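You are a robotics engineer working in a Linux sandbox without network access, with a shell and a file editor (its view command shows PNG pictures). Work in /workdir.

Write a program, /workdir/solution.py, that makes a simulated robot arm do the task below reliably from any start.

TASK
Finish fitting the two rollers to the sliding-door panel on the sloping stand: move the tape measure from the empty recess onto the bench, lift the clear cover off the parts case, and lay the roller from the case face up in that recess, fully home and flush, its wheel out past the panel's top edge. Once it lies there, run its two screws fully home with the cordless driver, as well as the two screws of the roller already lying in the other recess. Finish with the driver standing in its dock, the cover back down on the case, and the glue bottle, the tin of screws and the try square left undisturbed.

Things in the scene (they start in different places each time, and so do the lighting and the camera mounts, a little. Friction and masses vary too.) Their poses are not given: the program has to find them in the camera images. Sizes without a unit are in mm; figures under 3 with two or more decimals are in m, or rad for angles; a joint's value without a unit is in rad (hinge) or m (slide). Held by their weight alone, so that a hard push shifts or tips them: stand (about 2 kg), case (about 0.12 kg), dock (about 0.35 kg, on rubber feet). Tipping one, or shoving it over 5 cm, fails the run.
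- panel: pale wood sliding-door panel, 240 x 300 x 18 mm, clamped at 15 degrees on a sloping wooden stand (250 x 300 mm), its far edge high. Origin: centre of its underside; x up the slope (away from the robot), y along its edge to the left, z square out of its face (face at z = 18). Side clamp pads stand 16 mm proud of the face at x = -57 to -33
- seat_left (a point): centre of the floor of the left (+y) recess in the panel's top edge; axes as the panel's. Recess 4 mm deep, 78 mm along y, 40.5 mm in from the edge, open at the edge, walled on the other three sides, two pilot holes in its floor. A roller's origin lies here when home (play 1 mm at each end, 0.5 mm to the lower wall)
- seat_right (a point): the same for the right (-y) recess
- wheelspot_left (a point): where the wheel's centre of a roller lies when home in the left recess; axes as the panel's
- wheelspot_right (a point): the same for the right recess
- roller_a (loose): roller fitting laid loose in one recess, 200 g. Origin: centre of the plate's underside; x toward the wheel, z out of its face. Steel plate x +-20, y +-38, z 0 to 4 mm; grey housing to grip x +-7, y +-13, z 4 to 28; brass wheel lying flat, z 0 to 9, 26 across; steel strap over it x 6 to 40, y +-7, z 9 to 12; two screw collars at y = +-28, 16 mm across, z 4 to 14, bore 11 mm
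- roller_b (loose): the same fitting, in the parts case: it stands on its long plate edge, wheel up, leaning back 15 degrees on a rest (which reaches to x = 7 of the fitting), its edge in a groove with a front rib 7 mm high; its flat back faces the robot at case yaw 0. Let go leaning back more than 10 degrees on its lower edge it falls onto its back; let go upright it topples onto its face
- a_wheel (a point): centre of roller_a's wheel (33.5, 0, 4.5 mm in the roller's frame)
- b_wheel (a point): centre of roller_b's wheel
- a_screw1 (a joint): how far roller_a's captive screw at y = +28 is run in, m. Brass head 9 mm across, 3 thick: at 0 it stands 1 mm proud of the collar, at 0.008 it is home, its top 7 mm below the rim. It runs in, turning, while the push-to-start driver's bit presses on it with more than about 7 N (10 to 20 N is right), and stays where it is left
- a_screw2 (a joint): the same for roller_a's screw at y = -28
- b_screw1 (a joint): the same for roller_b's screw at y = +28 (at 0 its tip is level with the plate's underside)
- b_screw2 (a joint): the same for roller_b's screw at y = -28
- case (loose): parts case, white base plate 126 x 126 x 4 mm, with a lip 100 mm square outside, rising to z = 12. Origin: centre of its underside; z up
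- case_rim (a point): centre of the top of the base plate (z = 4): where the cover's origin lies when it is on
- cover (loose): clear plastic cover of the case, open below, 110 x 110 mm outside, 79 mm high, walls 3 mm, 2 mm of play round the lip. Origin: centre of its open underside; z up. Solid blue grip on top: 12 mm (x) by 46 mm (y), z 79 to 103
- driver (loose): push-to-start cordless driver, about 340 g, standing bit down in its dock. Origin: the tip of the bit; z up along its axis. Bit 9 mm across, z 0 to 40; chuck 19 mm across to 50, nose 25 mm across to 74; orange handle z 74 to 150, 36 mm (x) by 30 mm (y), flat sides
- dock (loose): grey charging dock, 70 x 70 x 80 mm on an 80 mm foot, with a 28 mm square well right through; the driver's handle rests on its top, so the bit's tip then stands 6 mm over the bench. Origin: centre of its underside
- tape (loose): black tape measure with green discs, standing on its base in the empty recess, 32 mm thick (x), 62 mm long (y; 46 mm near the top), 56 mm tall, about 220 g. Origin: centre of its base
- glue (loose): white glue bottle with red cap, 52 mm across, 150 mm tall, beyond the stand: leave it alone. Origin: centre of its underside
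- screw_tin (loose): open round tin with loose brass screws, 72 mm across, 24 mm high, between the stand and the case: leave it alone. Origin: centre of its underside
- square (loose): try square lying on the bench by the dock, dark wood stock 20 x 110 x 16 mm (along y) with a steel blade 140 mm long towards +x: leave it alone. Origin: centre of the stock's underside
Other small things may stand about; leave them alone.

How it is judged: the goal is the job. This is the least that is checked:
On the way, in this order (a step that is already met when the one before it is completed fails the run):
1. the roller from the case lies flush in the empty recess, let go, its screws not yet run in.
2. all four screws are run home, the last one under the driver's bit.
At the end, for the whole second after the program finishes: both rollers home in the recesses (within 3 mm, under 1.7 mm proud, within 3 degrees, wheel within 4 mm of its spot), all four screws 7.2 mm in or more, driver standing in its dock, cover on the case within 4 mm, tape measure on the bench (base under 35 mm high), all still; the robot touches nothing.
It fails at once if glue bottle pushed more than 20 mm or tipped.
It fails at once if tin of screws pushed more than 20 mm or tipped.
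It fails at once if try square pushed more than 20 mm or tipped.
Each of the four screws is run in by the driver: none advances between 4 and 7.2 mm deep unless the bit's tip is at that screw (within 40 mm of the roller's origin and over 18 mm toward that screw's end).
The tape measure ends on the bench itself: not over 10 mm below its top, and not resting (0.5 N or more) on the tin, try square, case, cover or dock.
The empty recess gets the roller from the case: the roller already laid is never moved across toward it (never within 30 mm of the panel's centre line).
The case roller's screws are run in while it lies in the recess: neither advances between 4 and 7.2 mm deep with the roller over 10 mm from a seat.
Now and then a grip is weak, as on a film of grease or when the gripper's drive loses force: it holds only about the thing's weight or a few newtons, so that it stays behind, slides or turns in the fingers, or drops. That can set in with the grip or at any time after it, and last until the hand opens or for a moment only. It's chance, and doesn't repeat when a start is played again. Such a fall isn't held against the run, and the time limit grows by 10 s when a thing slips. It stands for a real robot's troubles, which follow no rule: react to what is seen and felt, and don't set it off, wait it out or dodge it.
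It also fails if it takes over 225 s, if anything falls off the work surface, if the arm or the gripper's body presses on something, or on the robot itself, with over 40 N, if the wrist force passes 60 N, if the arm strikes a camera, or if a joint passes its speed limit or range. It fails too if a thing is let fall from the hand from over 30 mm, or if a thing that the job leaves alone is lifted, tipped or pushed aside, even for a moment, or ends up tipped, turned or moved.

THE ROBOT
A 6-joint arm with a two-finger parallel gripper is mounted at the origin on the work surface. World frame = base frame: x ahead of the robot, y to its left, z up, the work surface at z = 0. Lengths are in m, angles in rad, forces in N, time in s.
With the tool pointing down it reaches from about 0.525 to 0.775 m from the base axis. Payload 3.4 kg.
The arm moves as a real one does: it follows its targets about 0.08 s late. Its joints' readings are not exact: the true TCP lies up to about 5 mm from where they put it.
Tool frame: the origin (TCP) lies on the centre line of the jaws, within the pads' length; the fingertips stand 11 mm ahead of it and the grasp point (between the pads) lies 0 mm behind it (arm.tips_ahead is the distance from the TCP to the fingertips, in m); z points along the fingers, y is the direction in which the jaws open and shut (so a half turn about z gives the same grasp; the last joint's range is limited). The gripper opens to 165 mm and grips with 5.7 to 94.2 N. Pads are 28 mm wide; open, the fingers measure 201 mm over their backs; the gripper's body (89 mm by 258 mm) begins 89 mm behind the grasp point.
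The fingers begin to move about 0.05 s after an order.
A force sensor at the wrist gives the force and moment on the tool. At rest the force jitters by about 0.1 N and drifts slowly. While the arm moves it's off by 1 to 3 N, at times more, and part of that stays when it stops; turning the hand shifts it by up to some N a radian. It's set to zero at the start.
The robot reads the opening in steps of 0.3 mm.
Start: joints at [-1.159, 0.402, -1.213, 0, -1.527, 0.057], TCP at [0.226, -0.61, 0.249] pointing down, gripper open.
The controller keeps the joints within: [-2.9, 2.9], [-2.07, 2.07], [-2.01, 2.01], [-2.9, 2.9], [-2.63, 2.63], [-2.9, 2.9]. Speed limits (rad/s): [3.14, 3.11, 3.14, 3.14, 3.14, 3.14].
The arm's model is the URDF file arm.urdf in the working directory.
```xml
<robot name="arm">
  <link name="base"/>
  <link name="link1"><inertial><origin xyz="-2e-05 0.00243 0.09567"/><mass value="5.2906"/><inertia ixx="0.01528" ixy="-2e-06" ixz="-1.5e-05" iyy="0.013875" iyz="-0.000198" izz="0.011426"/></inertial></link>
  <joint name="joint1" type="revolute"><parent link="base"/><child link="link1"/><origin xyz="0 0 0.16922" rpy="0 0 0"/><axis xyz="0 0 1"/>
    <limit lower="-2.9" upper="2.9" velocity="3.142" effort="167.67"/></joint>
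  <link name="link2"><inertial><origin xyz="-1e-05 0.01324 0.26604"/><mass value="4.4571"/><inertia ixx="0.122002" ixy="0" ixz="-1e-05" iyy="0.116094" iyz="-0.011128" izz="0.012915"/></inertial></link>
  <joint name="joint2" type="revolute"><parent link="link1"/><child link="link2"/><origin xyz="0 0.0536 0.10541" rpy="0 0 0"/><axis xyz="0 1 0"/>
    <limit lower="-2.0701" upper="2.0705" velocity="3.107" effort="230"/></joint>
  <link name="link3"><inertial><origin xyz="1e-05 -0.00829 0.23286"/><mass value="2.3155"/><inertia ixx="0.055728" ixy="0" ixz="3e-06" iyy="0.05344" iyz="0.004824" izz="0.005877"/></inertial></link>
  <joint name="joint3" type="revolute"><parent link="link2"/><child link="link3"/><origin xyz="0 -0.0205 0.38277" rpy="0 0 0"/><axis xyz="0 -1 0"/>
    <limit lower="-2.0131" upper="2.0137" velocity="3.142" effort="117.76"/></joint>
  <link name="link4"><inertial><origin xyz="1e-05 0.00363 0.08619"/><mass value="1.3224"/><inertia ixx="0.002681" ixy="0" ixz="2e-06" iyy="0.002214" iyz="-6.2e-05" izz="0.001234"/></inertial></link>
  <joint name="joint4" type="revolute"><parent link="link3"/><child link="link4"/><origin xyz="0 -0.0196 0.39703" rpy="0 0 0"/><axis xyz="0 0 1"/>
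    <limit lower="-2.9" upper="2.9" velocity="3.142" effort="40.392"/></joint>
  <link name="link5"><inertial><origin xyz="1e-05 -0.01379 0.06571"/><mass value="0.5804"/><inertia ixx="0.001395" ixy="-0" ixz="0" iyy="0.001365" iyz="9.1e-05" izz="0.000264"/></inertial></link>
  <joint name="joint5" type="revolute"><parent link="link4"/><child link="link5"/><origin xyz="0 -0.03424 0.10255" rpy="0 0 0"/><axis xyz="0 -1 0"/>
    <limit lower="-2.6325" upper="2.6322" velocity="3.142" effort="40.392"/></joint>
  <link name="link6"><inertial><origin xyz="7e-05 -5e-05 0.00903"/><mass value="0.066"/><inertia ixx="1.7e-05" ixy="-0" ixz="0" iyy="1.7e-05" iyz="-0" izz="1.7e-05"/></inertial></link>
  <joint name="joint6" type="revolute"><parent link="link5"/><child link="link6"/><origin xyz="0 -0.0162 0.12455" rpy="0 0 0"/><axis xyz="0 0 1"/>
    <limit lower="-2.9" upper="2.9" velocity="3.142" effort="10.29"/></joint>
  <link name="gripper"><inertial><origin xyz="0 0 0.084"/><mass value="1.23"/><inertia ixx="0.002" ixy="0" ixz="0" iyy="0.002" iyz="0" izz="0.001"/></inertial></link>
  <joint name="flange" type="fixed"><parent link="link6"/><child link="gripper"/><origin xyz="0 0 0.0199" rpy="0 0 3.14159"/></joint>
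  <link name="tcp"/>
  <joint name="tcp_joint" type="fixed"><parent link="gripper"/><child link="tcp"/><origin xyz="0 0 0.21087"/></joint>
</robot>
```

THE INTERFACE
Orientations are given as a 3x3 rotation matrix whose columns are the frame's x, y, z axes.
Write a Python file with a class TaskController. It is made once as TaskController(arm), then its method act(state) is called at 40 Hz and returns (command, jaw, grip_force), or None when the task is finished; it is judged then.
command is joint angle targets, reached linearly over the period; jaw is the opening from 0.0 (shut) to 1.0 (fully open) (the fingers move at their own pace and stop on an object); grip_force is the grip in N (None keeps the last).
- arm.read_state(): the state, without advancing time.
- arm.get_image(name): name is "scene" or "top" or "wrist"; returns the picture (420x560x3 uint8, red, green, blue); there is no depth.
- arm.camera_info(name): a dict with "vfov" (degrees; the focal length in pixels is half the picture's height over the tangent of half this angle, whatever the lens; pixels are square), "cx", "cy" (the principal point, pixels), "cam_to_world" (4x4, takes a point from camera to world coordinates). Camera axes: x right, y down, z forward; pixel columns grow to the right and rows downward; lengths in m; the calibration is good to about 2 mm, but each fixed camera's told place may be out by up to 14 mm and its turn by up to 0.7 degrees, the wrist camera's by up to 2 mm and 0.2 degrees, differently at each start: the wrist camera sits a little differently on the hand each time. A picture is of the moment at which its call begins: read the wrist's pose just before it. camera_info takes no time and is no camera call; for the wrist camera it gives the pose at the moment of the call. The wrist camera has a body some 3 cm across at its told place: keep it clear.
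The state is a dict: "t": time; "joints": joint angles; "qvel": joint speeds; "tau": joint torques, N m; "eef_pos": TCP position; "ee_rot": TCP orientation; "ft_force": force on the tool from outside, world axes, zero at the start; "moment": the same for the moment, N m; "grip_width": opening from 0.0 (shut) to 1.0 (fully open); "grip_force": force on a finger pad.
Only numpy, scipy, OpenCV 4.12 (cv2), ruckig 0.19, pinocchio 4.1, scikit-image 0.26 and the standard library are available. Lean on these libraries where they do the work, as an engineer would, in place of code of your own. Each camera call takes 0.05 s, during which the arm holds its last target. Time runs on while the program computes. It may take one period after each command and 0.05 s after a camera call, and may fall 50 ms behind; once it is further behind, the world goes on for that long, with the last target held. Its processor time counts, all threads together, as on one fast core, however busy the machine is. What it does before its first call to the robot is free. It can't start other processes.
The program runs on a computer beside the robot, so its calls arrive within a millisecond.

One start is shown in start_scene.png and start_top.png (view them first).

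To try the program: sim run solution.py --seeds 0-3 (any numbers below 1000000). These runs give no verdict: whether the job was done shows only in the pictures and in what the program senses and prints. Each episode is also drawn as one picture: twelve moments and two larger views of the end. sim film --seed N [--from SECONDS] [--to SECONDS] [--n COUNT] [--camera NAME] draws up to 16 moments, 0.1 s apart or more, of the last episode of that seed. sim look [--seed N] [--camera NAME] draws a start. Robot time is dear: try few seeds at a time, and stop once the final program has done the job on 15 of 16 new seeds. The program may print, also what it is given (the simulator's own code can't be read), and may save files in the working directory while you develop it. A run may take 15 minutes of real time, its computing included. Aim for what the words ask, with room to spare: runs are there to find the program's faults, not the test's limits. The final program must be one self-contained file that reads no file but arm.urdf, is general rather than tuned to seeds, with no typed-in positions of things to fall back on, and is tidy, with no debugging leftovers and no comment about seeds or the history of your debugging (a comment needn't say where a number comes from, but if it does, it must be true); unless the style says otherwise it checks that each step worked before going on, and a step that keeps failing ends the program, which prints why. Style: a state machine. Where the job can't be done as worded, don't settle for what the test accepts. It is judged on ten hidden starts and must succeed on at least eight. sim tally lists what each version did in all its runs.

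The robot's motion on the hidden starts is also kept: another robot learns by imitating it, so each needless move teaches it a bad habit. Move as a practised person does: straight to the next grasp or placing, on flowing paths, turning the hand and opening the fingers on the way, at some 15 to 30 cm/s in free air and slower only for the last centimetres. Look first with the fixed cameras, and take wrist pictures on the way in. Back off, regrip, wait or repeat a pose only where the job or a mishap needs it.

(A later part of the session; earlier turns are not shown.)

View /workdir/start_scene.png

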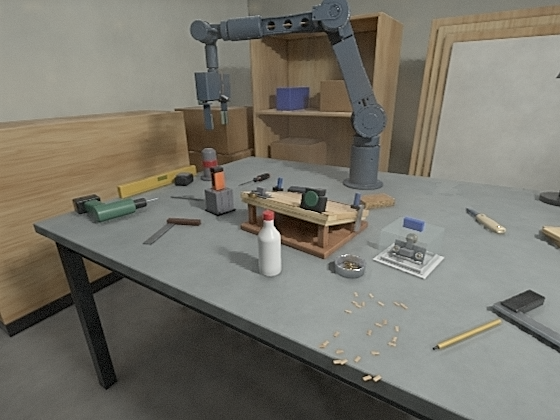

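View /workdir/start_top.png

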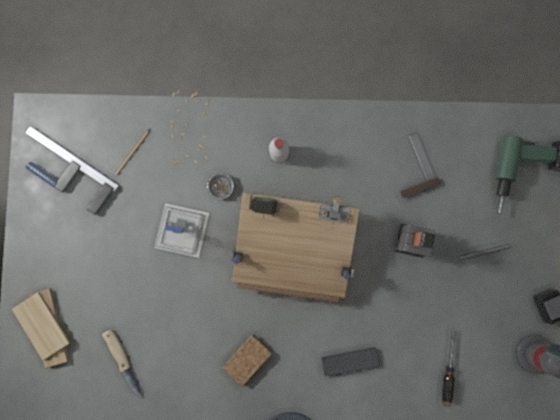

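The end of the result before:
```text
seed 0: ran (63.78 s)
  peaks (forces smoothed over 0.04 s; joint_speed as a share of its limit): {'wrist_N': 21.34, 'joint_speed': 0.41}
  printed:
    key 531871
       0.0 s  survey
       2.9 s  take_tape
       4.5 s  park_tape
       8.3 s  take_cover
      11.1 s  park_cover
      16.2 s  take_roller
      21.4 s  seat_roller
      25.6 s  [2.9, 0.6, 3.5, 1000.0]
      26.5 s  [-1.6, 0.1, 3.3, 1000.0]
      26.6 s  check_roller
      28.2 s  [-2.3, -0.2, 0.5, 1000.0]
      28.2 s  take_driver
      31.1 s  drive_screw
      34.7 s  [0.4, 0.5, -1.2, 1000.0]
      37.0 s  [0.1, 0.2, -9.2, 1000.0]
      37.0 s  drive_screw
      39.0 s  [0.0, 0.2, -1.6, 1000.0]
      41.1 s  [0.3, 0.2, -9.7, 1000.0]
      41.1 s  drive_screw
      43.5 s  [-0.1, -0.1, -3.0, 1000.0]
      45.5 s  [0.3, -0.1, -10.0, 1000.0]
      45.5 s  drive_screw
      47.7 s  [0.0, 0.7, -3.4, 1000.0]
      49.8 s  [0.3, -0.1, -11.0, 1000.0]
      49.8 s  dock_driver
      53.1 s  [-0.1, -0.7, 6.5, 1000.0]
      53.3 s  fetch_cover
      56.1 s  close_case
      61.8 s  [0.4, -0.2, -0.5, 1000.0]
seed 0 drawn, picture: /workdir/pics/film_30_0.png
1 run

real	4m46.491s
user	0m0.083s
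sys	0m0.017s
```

```bash
cd /workdir; python3 rev.py 531871 f; cp m.png m0.png; python3 rev.py 531871 t 18 42; cp m.png m1.png;  python3 rev.py 531871 v 4 5 6 8 9 10 17 18 19 20 22 23
```

View /workdir/pics/film_30_0.png

View /workdir/m0.png

View /workdir/m1.png

View /workdir/m.png

```text
0 v2 t2.9 panel 0.72 [629.  -57.4 116.8] [ -0.2 -14.8  -7.1] d [-10.4  -1.    5.7] [-0.2  0.2 -0. ]
1 v2 t2.9 laid roller 0.71 [ 599.4 -145.5  108.1] [ -0.3 -14.8  -6.9] d [-0.2  0.  -0. ] [-0.   0.   0.2]
2 v2 t2.9 tape measure 0.42 [623.1  34.3 107.6] [ -1.4 -14.8  -2.7] d [ 1.1 -0.7 -0.2] [-0.   0.   4.2]
3 v3 t9.8 case 0.78 [516.3 356.1  -1.3] [ 0.  -0.   6.3] d [-4.1 -4.9 -1.3] [-0.  -0.   0.4]
4 v3 t9.8 case 1.0 [516.4 356.1  -1.4] [ 0.  -0.   6.3] d [ 0.1 -0.  -0. ] [ 0.  0. -0.]
5 v3 t9.8 cover 0.64 [517.8 356.5   2.6] [ 0.  -0.   6.6] d [ 1.4  0.2 -0. ] [ 0.  -0.   0.3]
6 v3 t9.8 roller 0.57 [518.3 356.   22.6] [  -0.4  -76.7 -173.7] d [-0.   0.3 -0.1] [-0.4 -1.7  0. ]
7 v4 t19.9 case 1.0 [516.6 356.7   1.3] [ 0.  -0.   6.4] d [0.3 0.5 2.7] [-0.   0.   0.1]
8 v4 t19.9 roller 0.68 [518.7 357.1  25.2] [  -0.4  -75.7 -173.6] d [-0.1 -0.5  0.2] [-0.1  1.   0. ]
9 v5 t24.9 roller 0.64 [617.2  35.  127.2] [ -0.4 -14.8  -7.5] d [-1.7 -0.1 -0. ] [-0.1 -0.1 -0.4]
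10 v5 t24.9 recess 0.76 [622.6  34.4 108.3] [  0.1 -14.8  -7.2] d [ 0.8 -0.7  0.7] [ 0.3  0.1 -0.1]
11 v6 t28.2 roller 0.84 [619.8  35.2 107.4] [ -0.3 -14.8  -6.6] d [-2.3 -0.2  0.5] [0.  0.  0.4]
12 v7 t29.7 dock 0.59 [ 549.9 -319.7   -2.3] [ 0.  -0.   3.5] d [ 5.1  1.1 -2.3] [ 0.  -0.   1.3]
13 v7 t29.7 driver 0.64 [ 548.8 -320.2    3.7] [0.  0.  4.3] d [-1.2 -0.5  0. ] [0.  0.  0.9]
14 v7 t29.7 dock 0.92 [ 550.  -319.    -2.9] [ 0.  -0.   4.1] d [ 0.1  0.6 -0.6] [ 0.  -0.   0.6]
15 v8 t33.7 driver 0.51 [611.2  61.  144.1] [ -0.1 -14.6  -6.9] d [ 0.7 -0.7  0.6] [0.1 0.2 0. ]
16 v8 t33.7 roller 0.74 [619.3  34.6 107.3] [ -0.4 -14.8  -6.6] d [-0.4 -0.6 -0. ] [0. 0. 0.]
17 v11 t38.0 driver 0.59 [604.4   9.6 143.5] [ -0.4 -15.7  -6.7] d [ 0.6  0.2 -0.2] [-0.1 -0.8  0. ]
18 v11 t38.0 roller 0.69 [619.6  35.3 107.1] [ -0.4 -14.8  -6.4] d [ 0.2  0.7 -0.2] [0.  0.  0.2]
19 v14 t42.4 driver 0.58 [ 590.1 -114.6  143.8] [ -0.4 -14.9  -6.7] d [ 0.2 -0.2  0. ] [-0.1 -0.1  0.1]
20 v14 t42.4 roller 0.77 [ 600.3 -143.5  108.1] [ -0.4 -14.8  -6.5] d [ 0.6  2.  -0.2] [-0.   0.   0.3]
21 v17 t46.5 driver 0.58 [ 584.6 -168.5  143.6] [ -0.2 -14.9  -6.6] d [-0.2  0.7 -0.7] [ 0.3 -0.1 -0. ]
22 v17 t46.5 roller 0.71 [ 600.7 -142.5  108. ] [ -0.4 -14.8  -6.3] d [ 0.3  1.1 -0.2] [0.  0.  0.3]
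23 v20 t51.3 dock 0.77 [ 549.7 -319.    -2.9] [0.  0.  3.9] d [-0.3  0.1 -0. ] [-0.   0.  -0.2]
24 v21 t54.9 cover 0.52 [ 399.5 -485.    -0.9] [-0. -0.  6.] d [-0.5  0.2 -0. ] [ 0.  -0.  -0.3]
25 v22 t59.9 case 0.81 [516.2 356.3  -1.4] [ 0.  -0.   6.2] d [-0.1  0.2 -0. ] [-0.  -0.  -0.1]
```

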